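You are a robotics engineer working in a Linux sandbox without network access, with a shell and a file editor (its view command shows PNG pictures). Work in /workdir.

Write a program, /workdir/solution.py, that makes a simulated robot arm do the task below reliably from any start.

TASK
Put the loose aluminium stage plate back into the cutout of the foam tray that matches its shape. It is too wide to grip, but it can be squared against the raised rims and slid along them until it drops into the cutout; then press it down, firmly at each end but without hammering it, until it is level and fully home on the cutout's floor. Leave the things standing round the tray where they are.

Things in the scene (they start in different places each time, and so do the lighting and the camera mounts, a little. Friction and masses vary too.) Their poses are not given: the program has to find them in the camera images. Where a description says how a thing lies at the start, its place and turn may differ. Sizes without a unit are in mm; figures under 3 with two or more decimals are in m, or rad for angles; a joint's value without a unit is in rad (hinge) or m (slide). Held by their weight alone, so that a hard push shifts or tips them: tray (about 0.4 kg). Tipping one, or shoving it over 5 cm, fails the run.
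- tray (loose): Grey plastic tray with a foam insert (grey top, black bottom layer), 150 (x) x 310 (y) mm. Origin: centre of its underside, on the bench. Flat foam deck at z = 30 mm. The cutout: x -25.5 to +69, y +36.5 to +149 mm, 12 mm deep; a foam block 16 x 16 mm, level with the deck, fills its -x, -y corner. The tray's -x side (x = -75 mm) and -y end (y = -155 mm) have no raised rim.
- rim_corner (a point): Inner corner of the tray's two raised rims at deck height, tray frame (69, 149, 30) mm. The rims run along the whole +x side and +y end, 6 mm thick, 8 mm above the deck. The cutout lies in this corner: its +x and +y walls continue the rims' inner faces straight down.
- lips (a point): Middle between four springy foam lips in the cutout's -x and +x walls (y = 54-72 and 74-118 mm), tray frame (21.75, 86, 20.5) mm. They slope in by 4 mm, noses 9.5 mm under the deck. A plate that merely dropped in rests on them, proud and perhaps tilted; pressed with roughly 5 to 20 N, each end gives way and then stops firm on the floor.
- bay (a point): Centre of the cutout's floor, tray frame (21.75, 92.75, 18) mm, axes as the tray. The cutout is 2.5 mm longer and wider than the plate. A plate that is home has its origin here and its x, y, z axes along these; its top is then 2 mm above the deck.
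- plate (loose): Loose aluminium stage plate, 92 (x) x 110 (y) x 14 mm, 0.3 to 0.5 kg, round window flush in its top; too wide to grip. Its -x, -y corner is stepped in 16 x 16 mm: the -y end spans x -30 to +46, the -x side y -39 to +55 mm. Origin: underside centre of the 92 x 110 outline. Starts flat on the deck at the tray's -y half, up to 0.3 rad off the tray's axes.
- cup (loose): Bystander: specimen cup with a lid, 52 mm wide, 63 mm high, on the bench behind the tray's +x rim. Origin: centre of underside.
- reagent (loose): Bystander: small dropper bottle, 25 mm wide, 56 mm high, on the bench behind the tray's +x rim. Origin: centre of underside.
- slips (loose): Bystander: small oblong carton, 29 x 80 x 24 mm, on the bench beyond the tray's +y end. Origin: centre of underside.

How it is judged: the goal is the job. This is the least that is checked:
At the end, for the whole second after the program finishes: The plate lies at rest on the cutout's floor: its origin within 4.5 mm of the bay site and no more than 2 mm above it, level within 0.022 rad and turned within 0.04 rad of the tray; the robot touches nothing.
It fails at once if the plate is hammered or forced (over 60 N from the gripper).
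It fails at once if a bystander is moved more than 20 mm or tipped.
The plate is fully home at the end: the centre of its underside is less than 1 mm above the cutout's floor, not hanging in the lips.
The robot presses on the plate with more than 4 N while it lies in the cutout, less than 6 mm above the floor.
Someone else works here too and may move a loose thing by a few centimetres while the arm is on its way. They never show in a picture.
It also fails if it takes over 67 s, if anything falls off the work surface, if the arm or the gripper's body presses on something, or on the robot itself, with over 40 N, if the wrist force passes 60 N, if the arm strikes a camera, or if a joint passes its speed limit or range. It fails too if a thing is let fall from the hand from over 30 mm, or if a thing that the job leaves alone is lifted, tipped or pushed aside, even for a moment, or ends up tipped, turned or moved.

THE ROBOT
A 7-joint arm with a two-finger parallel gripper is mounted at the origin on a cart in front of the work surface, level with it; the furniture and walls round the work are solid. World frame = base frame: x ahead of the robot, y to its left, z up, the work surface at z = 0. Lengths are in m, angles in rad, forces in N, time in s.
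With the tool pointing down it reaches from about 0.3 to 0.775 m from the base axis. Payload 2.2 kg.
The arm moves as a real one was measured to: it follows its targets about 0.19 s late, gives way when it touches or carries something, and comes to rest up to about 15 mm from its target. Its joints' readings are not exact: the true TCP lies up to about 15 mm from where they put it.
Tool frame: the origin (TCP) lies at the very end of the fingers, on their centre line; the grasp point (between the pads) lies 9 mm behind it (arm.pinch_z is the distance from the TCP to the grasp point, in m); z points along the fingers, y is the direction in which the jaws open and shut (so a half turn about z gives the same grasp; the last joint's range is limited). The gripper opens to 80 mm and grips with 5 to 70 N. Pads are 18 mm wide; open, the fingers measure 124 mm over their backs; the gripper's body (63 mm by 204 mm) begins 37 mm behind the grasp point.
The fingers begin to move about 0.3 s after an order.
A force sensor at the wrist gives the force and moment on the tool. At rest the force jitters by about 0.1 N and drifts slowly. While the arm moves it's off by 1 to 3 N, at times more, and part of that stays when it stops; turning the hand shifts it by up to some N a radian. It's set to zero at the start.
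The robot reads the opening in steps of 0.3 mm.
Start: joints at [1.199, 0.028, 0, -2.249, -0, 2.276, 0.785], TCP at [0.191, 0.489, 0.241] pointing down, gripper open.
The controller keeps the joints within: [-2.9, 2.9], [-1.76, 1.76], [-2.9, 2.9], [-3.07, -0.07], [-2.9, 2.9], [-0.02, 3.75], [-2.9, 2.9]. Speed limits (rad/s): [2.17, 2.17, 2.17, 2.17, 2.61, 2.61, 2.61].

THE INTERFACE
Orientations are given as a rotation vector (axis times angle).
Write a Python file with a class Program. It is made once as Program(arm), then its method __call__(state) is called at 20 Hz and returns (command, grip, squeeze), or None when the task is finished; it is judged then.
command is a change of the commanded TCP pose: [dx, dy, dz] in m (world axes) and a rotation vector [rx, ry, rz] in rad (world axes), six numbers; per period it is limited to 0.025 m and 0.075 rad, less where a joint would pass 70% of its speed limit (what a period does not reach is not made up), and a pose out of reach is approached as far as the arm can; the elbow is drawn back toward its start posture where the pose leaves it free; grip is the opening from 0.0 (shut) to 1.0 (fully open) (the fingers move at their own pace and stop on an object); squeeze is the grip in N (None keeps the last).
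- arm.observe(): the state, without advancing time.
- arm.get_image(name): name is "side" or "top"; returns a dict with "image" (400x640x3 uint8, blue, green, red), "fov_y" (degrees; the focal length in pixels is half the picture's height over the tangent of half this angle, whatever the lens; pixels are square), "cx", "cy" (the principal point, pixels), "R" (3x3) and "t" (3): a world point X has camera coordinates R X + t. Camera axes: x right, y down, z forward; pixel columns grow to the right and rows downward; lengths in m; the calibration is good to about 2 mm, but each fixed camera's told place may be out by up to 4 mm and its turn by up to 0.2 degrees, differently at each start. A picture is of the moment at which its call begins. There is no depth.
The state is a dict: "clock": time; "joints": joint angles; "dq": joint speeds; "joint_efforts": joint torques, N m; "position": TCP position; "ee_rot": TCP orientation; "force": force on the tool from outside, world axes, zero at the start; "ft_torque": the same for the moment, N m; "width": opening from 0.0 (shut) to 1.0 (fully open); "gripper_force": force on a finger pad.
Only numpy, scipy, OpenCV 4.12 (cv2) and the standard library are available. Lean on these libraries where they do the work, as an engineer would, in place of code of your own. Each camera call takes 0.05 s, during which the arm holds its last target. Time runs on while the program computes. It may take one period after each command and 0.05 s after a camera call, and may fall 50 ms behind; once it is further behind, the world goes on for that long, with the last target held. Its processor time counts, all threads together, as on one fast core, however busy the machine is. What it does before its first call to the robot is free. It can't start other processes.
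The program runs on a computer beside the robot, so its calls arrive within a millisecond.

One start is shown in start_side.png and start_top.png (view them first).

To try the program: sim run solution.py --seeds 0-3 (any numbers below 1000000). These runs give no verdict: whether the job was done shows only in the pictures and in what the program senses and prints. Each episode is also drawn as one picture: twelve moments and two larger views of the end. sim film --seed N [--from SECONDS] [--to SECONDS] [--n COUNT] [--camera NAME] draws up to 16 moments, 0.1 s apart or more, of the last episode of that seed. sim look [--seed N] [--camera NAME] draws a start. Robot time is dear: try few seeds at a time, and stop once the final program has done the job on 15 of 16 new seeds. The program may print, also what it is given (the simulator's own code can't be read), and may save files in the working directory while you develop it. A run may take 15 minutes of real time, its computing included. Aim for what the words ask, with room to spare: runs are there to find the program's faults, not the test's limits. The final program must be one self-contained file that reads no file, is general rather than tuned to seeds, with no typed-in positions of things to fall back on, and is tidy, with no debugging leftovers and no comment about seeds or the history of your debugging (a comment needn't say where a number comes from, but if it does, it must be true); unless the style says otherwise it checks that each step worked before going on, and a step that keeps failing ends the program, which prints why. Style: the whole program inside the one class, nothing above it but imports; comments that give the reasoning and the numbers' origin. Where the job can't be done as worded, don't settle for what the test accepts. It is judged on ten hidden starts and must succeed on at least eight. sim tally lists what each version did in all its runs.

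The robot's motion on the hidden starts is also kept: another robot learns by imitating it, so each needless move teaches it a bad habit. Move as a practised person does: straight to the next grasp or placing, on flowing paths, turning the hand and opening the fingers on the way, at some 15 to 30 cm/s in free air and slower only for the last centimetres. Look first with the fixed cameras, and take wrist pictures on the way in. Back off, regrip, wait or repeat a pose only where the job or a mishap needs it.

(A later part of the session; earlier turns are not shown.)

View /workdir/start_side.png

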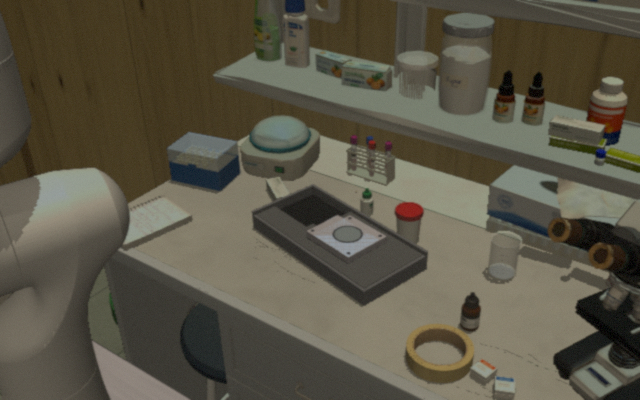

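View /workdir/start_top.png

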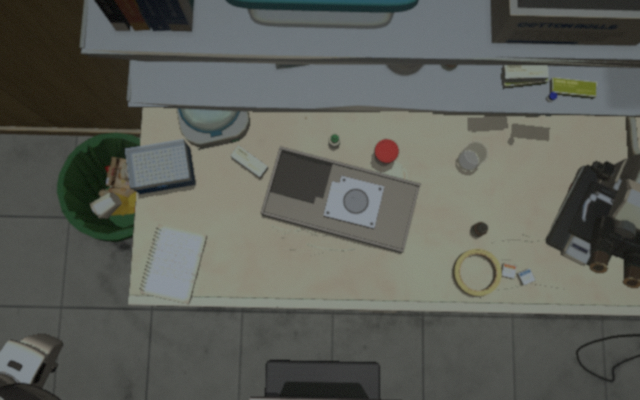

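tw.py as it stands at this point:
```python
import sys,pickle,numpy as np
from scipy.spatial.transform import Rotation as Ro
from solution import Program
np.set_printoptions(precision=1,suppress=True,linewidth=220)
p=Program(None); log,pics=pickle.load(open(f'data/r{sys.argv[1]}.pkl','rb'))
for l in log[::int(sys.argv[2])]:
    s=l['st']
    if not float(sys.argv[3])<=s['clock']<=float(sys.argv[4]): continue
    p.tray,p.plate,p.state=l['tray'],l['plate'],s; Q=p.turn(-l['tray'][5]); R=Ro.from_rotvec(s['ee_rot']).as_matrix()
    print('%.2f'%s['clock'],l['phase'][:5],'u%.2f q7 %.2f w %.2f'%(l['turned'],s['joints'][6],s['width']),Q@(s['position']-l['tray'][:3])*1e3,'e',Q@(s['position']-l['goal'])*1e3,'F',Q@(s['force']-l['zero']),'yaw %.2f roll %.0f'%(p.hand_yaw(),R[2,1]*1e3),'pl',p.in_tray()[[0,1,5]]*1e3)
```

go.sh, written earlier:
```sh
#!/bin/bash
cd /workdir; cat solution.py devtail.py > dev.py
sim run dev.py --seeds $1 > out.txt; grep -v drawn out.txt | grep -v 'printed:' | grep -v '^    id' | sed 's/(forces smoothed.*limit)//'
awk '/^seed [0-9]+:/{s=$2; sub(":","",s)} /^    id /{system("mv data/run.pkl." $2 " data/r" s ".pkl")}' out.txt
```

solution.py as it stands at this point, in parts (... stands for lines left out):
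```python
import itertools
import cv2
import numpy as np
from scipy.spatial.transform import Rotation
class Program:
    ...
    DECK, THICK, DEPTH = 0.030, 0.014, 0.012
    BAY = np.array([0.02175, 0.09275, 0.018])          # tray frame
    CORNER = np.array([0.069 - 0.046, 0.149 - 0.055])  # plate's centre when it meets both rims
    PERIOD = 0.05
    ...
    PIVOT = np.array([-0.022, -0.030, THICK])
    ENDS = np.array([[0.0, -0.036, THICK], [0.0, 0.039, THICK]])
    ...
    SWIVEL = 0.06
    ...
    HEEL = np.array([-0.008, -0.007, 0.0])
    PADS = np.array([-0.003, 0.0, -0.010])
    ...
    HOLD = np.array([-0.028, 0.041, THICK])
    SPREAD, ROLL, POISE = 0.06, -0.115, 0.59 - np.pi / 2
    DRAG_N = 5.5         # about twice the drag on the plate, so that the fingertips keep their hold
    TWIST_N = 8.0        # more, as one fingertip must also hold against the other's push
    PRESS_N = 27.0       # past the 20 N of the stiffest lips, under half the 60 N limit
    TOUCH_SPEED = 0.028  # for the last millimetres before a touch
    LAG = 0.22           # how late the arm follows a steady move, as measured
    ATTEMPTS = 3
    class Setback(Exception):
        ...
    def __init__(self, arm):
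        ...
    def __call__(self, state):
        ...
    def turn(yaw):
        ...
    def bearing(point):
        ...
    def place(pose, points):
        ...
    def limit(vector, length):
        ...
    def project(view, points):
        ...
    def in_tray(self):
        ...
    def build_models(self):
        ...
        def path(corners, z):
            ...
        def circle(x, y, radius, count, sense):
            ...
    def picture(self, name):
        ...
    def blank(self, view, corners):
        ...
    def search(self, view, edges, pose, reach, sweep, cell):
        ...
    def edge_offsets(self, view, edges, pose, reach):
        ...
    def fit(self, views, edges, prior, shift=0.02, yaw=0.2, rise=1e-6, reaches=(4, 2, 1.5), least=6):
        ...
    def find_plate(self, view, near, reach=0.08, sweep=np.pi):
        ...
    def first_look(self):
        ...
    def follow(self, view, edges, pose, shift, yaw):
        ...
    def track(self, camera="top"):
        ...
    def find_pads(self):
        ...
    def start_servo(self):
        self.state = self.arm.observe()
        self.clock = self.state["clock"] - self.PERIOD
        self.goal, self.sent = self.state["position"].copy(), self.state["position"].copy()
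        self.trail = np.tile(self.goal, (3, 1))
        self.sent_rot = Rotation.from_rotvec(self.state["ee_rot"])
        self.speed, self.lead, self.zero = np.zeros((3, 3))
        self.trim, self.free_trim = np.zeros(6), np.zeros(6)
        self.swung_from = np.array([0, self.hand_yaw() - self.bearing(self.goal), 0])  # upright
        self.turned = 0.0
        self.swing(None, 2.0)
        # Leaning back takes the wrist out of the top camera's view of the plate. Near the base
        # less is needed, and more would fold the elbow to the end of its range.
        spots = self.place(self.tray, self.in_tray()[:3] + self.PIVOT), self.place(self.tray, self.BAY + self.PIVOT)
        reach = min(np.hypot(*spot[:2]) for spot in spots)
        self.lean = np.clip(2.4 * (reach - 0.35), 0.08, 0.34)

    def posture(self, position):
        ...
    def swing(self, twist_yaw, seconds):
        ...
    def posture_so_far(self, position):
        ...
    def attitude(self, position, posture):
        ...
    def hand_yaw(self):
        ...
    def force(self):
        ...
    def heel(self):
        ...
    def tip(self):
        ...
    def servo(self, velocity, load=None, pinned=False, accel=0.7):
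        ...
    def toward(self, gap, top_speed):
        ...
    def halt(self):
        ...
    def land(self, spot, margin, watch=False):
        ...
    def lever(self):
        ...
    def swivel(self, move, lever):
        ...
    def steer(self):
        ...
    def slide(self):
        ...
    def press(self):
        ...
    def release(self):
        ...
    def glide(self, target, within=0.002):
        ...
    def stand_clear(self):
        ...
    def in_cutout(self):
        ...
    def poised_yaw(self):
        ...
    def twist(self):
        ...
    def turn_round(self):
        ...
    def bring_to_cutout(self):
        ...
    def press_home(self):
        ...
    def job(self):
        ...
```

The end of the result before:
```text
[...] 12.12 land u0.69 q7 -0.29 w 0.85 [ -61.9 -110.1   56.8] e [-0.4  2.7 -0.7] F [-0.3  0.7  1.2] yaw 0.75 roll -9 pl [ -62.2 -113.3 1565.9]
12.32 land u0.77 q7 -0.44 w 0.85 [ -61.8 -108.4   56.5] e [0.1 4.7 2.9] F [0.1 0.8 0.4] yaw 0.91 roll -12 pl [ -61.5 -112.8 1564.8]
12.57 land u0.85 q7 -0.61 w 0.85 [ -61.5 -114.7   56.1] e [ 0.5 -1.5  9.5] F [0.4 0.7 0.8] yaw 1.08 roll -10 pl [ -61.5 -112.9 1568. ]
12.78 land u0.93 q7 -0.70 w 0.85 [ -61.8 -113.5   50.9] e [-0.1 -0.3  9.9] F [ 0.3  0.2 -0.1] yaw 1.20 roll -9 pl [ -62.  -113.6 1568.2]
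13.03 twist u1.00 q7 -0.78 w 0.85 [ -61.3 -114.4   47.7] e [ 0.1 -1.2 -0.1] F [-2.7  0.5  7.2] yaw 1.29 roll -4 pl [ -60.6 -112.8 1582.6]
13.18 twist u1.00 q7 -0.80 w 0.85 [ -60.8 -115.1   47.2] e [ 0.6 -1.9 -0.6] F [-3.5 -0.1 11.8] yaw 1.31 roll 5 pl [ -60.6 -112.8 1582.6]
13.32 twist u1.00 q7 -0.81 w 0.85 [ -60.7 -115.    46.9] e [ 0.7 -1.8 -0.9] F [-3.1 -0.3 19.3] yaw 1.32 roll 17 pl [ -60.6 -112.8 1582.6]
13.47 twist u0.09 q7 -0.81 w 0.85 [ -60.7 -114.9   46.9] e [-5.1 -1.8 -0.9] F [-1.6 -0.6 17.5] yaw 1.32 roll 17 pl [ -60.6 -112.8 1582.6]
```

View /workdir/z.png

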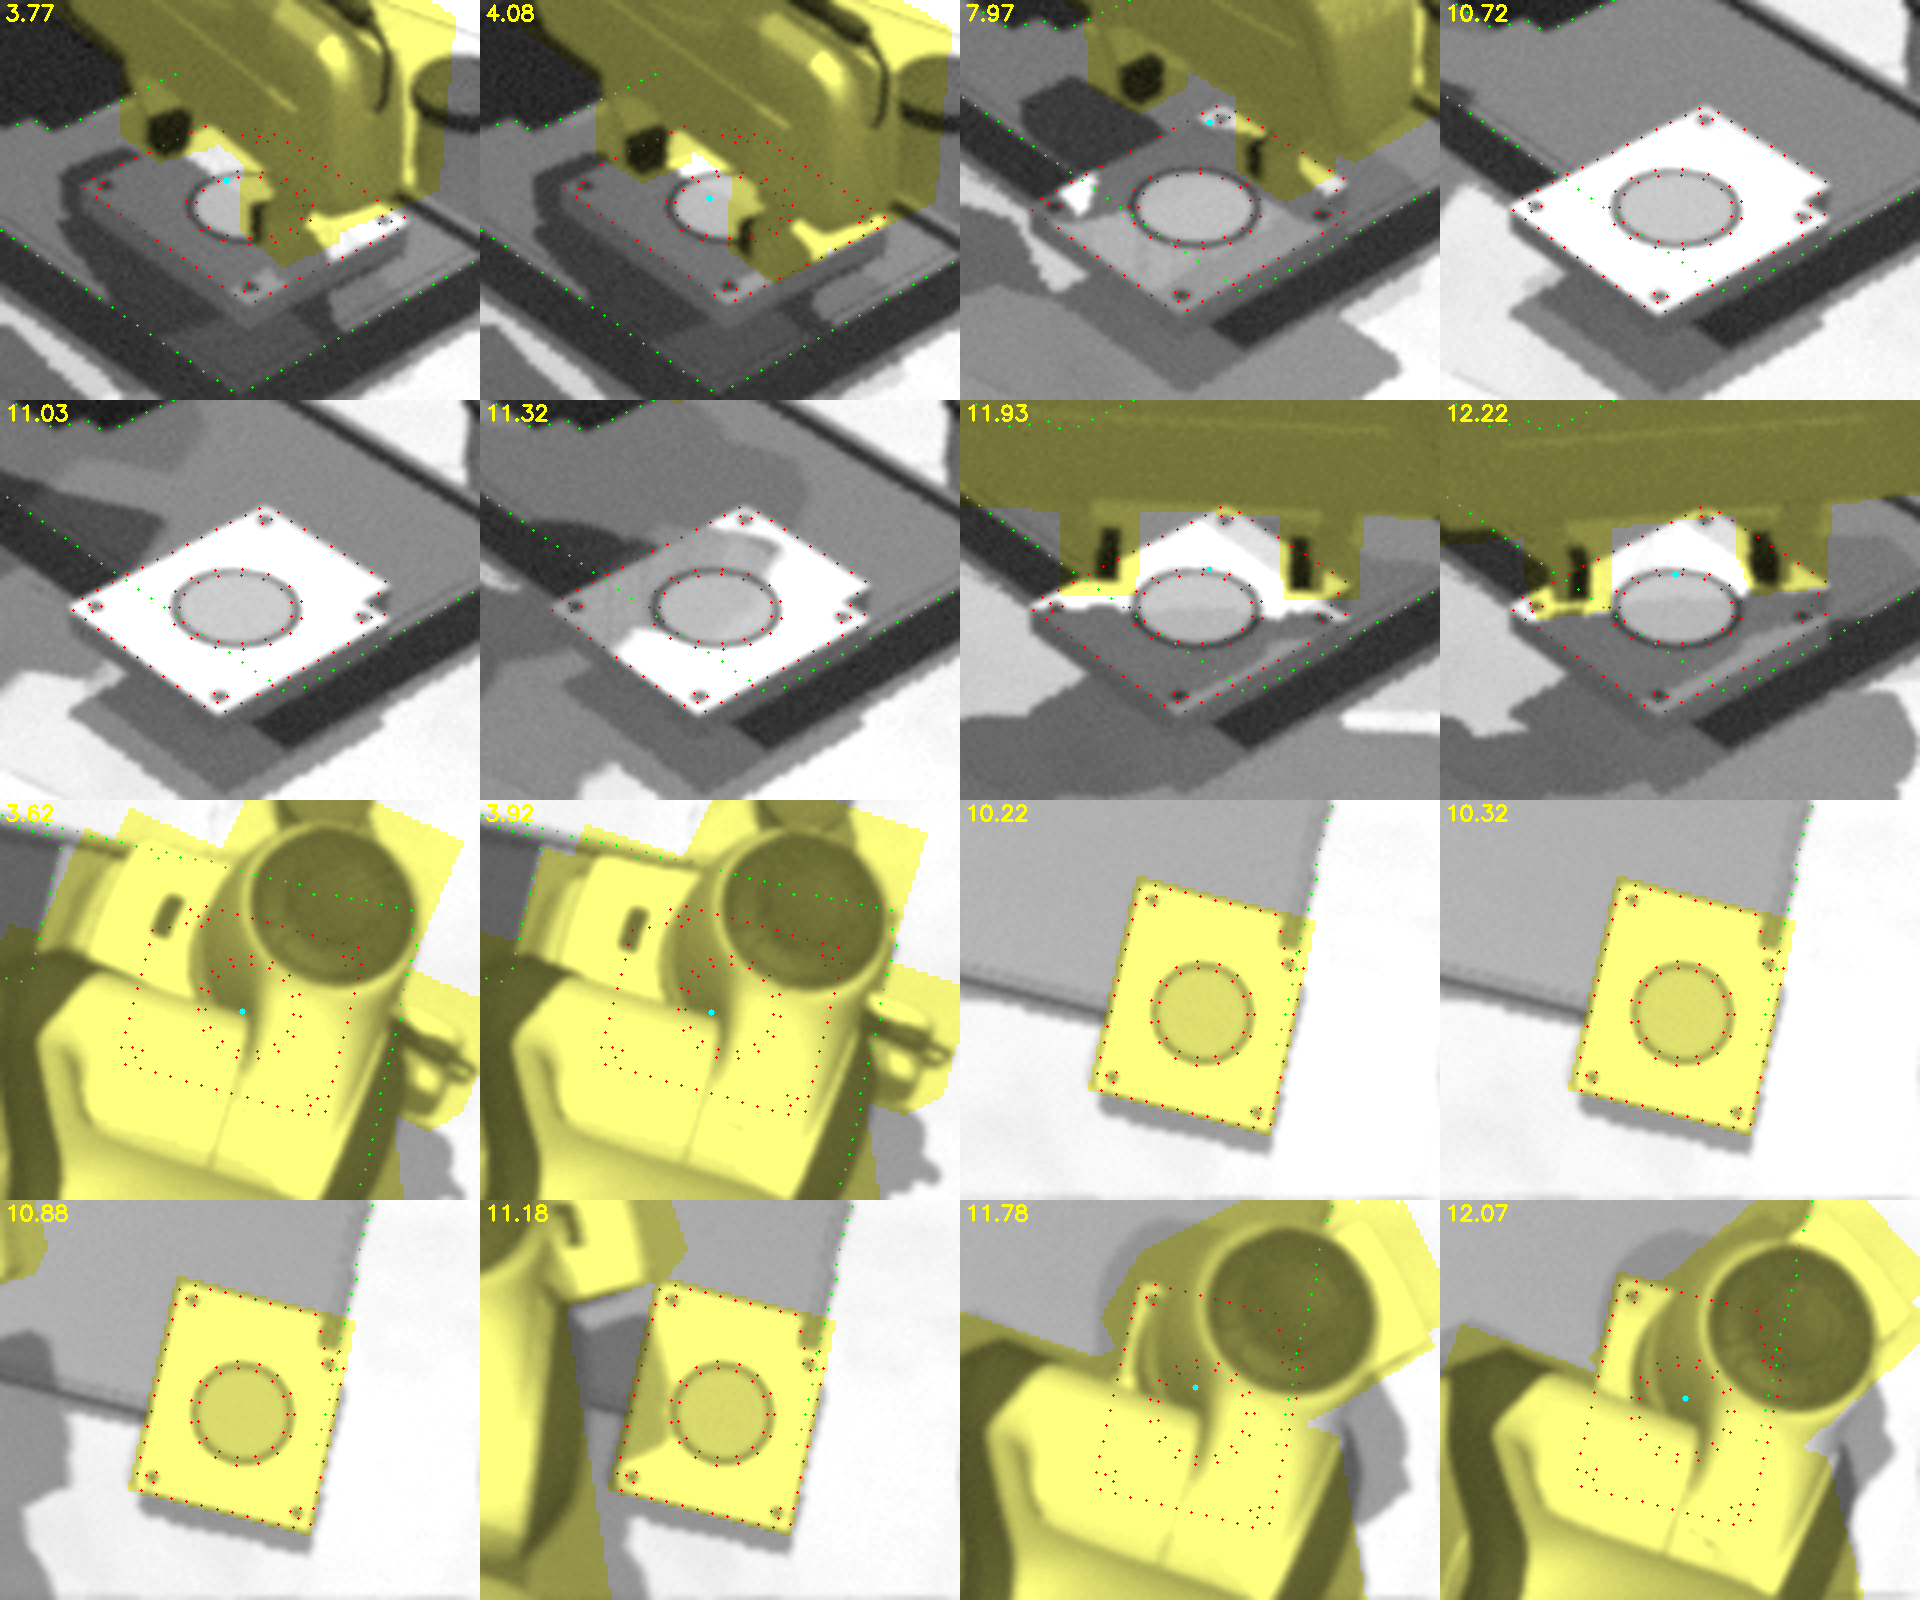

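```bash
cd /workdir && python3 - <<'E'
s=open('solution.py').read()
blk='''        self.swung_from = np.array([0, self.hand_yaw() - self.bearing(self.goal), 0])  # upright
        self.turned = 0.0
        self.swing(None, 2.0)
'''
s=s.replace(blk,'')
k="        self.lean = np.clip(2.4 * (reach - 0.35), 0.08, 0.34)\n"
s=s.replace(k,k+blk)
open('solution.py','w').write(s)
E
./go.sh 100 | cut -c1-300; python3 tw.py 100 3 3 13.5; python3 show.py 100 300 3.8 9 >/dev/null
```

View /workdir/z.png

```text
seed 100: ran (24.65 s, 0.15 s of it while the program computed)
  peaks : {'wrist_N': 27.14, 'joint_speed': 0.57}
    search at 3.25 plate
    The plate is home.
    VERDICT [ 0.3  0.5 -0.6 -4.2  8.   1.8] 0.99 t 21.1 sidetray [0.  0.3 2.2]
    tray0 [ 534.8  -38.5 -229.4] plate shift [-0.1 -0.8 -5.5] moved [ 0.  -0.  -0.2] end [22.1 93.3  1.8] tiperr [-6.1 -0.  -3. ] 0.0 maxtrim [1.8 4.4 6.7] depth [13.  12.9] final [0.] q4 -2.57
1 run
3.00 land u1.00 q7 -1.23 w 0.75 [ -6.9  37.2 111. ] e [-13.7  69.4  17.5] F [0.3 1.5 1. ] yaw 1.88 roll 101 pl [   3.6  -74.3 3107.2]
3.20 land u1.00 q7 -1.38 w 0.75 [  0.8 -15.4  98.9] e [-8.3 68.1 17.9] F [0.6 0.3 0.9] yaw 1.89 roll 102 pl [   3.6  -74.4 3108.4]
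3.45 land u1.00 q7 -1.54 w 0.75 [  2.1 -79.1  83.9] e [-4.1 44.8 20.1] F [ 0.6  0.1 -0. ] yaw 1.89 roll 101 pl [   3.8  -74.3 3107.4]
3.65 land u1.00 q7 -1.64 w 0.75 [  -1.3 -118.8   69.9] e [-6.6 12.6 14.5] F [-0.2 -0.7  0.3] yaw 1.89 roll 101 pl [   3.6  -74.8 3112.9]
3.90 land u1.00 q7 -1.67 w 0.75 [  -2.8 -130.6   56.8] e [-7.7  1.8  8.4] F [-0.6  0.6  0.1] yaw 1.90 roll 100 pl [   3.2  -74.5 3104.4]
4.10 land u1.00 q7 -1.67 w 0.75 [  -1.3 -127.1   52. ] e [-5.9  5.2  9.1] F [ 0.3  1.  -0.2] yaw 1.90 roll 103 pl [   3.5  -74.9 3108.3]
4.35 land u1.00 q7 -1.68 w 0.75 [  -0.5 -130.6   45. ] e [-5.   1.8  9.2] F [-0.   0.6  0.3] yaw 1.89 roll 104 pl [   3.5  -75.1 3104.3]
4.55 twist u0.05 q7 -1.68 w 0.75 [   0.9 -130.7   44.2] e [ 5.6  0.1 -0.2] F [-3.1  0.5  6.8] yaw 1.89 roll 110 pl [   4.4  -75.2 3101.7]
4.75 twist u0.09 q7 -1.68 w 0.75 [   0.9 -130.5   43.7] e [14.  -0.2 -0.7] F [-1.3  1.5 10.3] yaw 1.89 roll 121 pl [   4.3  -75.3 3111.6]
4.95 twist u0.14 q7 -1.65 w 0.75 [  -1.2 -130.1   43.4] e [23.4 -1.  -1. ] F [2.  2.2 8.8] yaw 1.85 roll 131 pl [   4.2  -75.4 3082.7]
5.15 twist u0.19 q7 -1.57 w 0.75 [ -10.4 -130.5   43.1] e [29.3 -4.3 -1.3] F [3.4 0.8 8.2] yaw 1.76 roll 140 pl [   1.8  -77.  3027.6]
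5.30 twist u0.23 q7 -1.50 w 0.75 [ -20.3 -129.    42.9] e [25.  -5.  -1.5] F [ 3.4 -0.6  8.4] yaw 1.68 roll 145 pl [  -5.3  -76.7 2916.1]
5.50 twist u0.28 q7 -1.36 w 0.75 [ -34.3 -124.3   42.9] e [17.8 -5.2 -1.5] F [ 2.4 -0.8  8. ] yaw 1.54 roll 146 pl [ -12.2  -75.3 2767.8]
5.70 twist u0.32 q7 -1.19 w 0.75 [ -44.6 -118.5   43. ] e [15.6 -8.2 -1.4] F [ 2.4 -0.6  8.2] yaw 1.37 roll 145 pl [ -14.6  -75.3 2609.7]
5.90 twist u0.37 q7 -1.00 w 0.75 [ -53.4 -111.5   43.1] e [ 13.3 -11.8  -1.3] F [ 3.1 -0.3  7.7] yaw 1.20 roll 141 pl [ -16.1  -75.4 2507.4]
6.05 twist u0.42 q7 -0.84 w 0.75 [ -58.9 -105.1   43.2] e [ 10.7 -12.   -1.2] F [ 1.8 -1.5  9.3] yaw 1.06 roll 138 pl [ -17.   -74.5 2314.4]
6.25 twist u0.46 q7 -0.60 w 0.75 [-66.4 -94.7  43.3] e [  4.7 -14.5  -1.1] F [ 1.1 -1.7  6. ] yaw 0.84 roll 139 pl [ -20.1  -74.9 2139.5]
6.45 twist u0.51 q7 -0.33 w 0.75 [-71.1 -81.6  43.3] e [ -3.7 -13.9  -1.1] F [ 0.2 -0.8  6.5] yaw 0.60 roll 137 pl [ -24.8  -71.4 2003.7]
6.65 twist u0.56 q7 -0.08 w 0.75 [-71.1 -70.3  43.7] e [ -7.5 -16.5  -0.6] F [-0.7 -0.1  8. ] yaw 0.38 roll 123 pl [ -24.   -71.9 1860.6]
6.80 twist u0.60 q7 0.11 w 0.75 [-68.2 -62.4  44.1] e [ -8.6 -15.1  -0.3] F [-2.  -1.   8.3] yaw 0.21 roll 113 pl [ -21.5  -72.5 1625.5]
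7.00 twist u0.65 q7 0.37 w 0.75 [-61.4 -51.6  44.7] e [-10.  -14.2   0.3] F [-1.8 -0.4 10.1] yaw -0.04 roll 100 pl [ -18.4  -74.  1388.5]
7.20 twist u0.70 q7 0.63 w 0.75 [-53.4 -42.3  45.2] e [-12.  -13.1   0.8] F [-1.6 -0.3  7.7] yaw -0.28 roll 91 pl [ -16.5  -76.  1145.8]
7.40 twist u0.74 q7 0.86 w 0.75 [-44.3 -35.1  45.5] e [-13.8 -10.    1.1] F [-1.8  0.4  6.3] yaw -0.51 roll 87 pl [-15.2 -77.  986.2]
7.55 twist u0.79 q7 1.03 w 0.75 [-37.1 -31.6  45.6] e [-12.4  -7.2   1.2] F [-1.4  0.5  9.4] yaw -0.68 roll 86 pl [-15.8 -78.1 751.2]
7.75 twist u0.84 q7 1.25 w 0.75 [-27.9 -28.   45.7] e [-11.3  -5.    1.3] F [-1.4 -0.8  8.8] yaw -0.92 roll 88 pl [-18.  -79.5 517.3]
7.95 twist u0.88 q7 1.43 w 0.75 [-19.6 -26.9  45.7] e [-9.3 -4.3  1.4] F [-0.8  1.3  6.8] yaw -1.11 roll 90 pl [-19.2 -80.7 325.4]
8.15 twist u0.93 q7 1.56 w 0.75 [-13.3 -27.1  45.7] e [-8.1 -4.   1.3] F [-1.7  0.2  8.3] yaw -1.25 roll 89 pl [-19.4 -81.5 220.8]
8.30 twist u0.97 q7 1.64 w 0.75 [ -9.4 -27.1  45.7] e [-5.6 -3.6  1.3] F [-1.4 -0.4  9.3] yaw -1.32 roll 88 pl [-20.2 -80.6 107.7]
8.50 relea u1.00 q7 1.70 w 0.75 [ -5.7 -27.   45.7] e [0. 0. 0.] F [-2.7 -0.5 12.2] yaw -1.40 roll 83 pl [-20.1 -80.2  31.3]
8.65 relea u1.00 q7 1.75 w 0.75 [ -4.8 -26.7  45.7] e [ 0.9  0.3 -6.8] F [-0.4 -0.2  4.6] yaw -1.43 roll 91 pl [-20.1 -80.2  31.3]
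8.80 glide u1.00 q7 1.79 w 0.75 [ -4.6 -25.6  46.5] e [  1.    1.4 -20.6] F [-0.8  0.8 -0.9] yaw -1.43 roll 105 pl [-20.1 -80.2  31.3]
8.95 land u0.08 q7 1.82 w 0.75 [ -3.3 -25.4  53.9] e [  4.   11.9 -26.9] F [-1.3  1.3 -0.3] yaw -1.43 roll 111 pl [-20.1 -80.2  31.3]
9.10 land u0.15 q7 1.84 w 0.75 [  0.3 -31.   69.2] e [ 11.9  30.1 -19.1] F [-1.1  1.3  0.2] yaw -1.42 roll 105 pl [-20.1 -80.2  31.3]
9.25 land u0.23 q7 1.83 w 0.67 [ -2.5 -48.6  82.4] e [15.6 38.6  0.2] F [-0.7  2.   0.7] yaw -1.41 roll 100 pl [-20.1 -80.2  31.3]
9.40 land u0.31 q7 1.75 w 0.49 [ -9.5 -74.4  83.8] e [13.5 27.7 10.8] F [-0.2  0.2  0.7] yaw -1.36 roll 81 pl [-20.1 -80.2  31.3]
9.55 land u0.38 q7 1.61 w 0.31 [-17.8 -97.7  71.8] e [7.  9.4 3.7] F [ 0.1 -0.4 -1. ] yaw -1.25 roll 55 pl [-20.1 -80.2  31.3]
9.70 land u0.46 q7 1.45 w 0.12 [ -21.9 -106.9   61.7] e [ 3.5  1.9 -4.5] F [ 0.4 -0.4 -0.1] yaw -1.08 roll 34 pl [-20.1 -80.2  31.3]
9.85 land u0.54 q7 1.28 w 0.01 [ -21.4 -106.5   58.4] e [ 4.3  2.9 -7.1] F [ 0.   0.2 -0.4] yaw -0.87 roll 16 pl [-20.1 -80.2  31.3]
10.00 land u0.62 q7 1.10 w 0.01 [ -21.9 -105.9   58. ] e [ 3.8  3.7 -7.3] F [0.2 0.3 0.3] yaw -0.66 roll 11 pl [-20.1 -80.2  31.3]
10.20 land u0.69 q7 0.85 w 0.01 [ -24.1 -109.3   59.8] e [ 2.   0.1 -5.7] F [-0.8  0.8 -0.1] yaw -0.37 roll 32 pl [-20.6 -79.7  12. ]
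10.45 land u0.77 q7 0.64 w 0.01 [ -25.5 -110.    64.5] e [ 1.9 -1.2  3.9] F [ 0.1 -0.4  0.8] yaw -0.10 roll 76 pl [-20.9 -80.2  -5.7]
10.65 land u0.85 q7 0.52 w 0.01 [ -27.5 -106.    64.9] e [0.1 2.9 9.9] F [-0.1  0.6  0.1] yaw 0.09 roll 118 pl [-20.9 -80.3  -4.4]
10.90 land u0.92 q7 0.41 w 0.01 [ -30.5 -108.3   61. ] e [-2.8  0.7 12.9] F [-0.5  0.1  0.2] yaw 0.26 roll 164 pl [-21.  -80.3  -2.8]
11.10 land u1.00 q7 0.34 w 0.01 [ -31.2 -107.9   53.6] e [-3.6  1.2 11.2] F [0.1 0.1 0.4] yaw 0.35 roll 189 pl [-21.  -80.3  -3.7]
11.35 slide u1.00 q7 0.30 w 0.01 [ -30.7 -106.7   50.5] e [-2.7 -2.9  0.1] F [-2.7 -0.1  5.6] yaw 0.41 roll 204 pl [-20.4 -80.3   0.4]
11.55 slide u1.00 q7 0.29 w 0.01 [ -28.1 -105.5   50.7] e [-7.7 -9.4  0.3] F [-1.8 -1.3  4.1] yaw 0.43 roll 211 pl [-18.1 -79.1  13.3]
11.80 slide u1.00 q7 0.28 w 0.01 [-18.  -97.5  50.7] e [ -7.1 -11.4   0.3] F [-2.3 -2.3  5.5] yaw 0.44 roll 214 pl [-10.9 -73.4  26.2]
12.00 slide u1.00 q7 0.28 w 0.01 [-10.7 -89.8  50.9] e [ -7.5 -11.5   0.4] F [-2.  -1.7  5.2] yaw 0.45 roll 214 pl [ -1.4 -63.8  26. ]
12.25 slide u1.00 q7 0.29 w 0.01 [ -3.4 -82.1  50.8] e [ -8.9 -12.7   0.4] F [-2.4 -2.2  5.1] yaw 0.45 roll 203 pl [  4.4 -57.6  21. ]
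12.45 slide u1.00 q7 0.29 w 0.01 [  3.6 -75.2  50.7] e [-5.5 -9.9  0.3] F [-1.7 -1.9  5.5] yaw 0.44 roll 192 pl [ 12.8 -48.9  21.8]
12.70 slide u1.00 q7 0.30 w 0.01 [  8.7 -67.5  50.7] e [ -2.3 -13.9   0.3] F [-0.6 -3.1  5.7] yaw 0.43 roll 188 pl [ 18.1 -42.9  14.2]
12.90 slide u1.00 q7 0.31 w 0.01 [  9.2 -58.   50.7] e [ -2.6 -17.5   0.2] F [-1.6 -3.4  5.3] yaw 0.43 roll 183 pl [ 20.4 -33.6 -49.2]
13.15 slide u1.00 q7 0.32 w 0.01 [  9.8 -43.3  50.6] e [ -2.7 -19.7   0.2] F [-1.  -3.3  5.5] yaw 0.43 roll 175 pl [ 20.2 -21.8 -41.6]
13.35 slide u1.00 q7 0.33 w 0.01 [ 11.  -29.9  50.6] e [ -1.8 -20.4   0.2] F [-1.7 -2.8  5.3] yaw 0.43 roll 168 pl [ 21.2  -5.1 -32.2]
```

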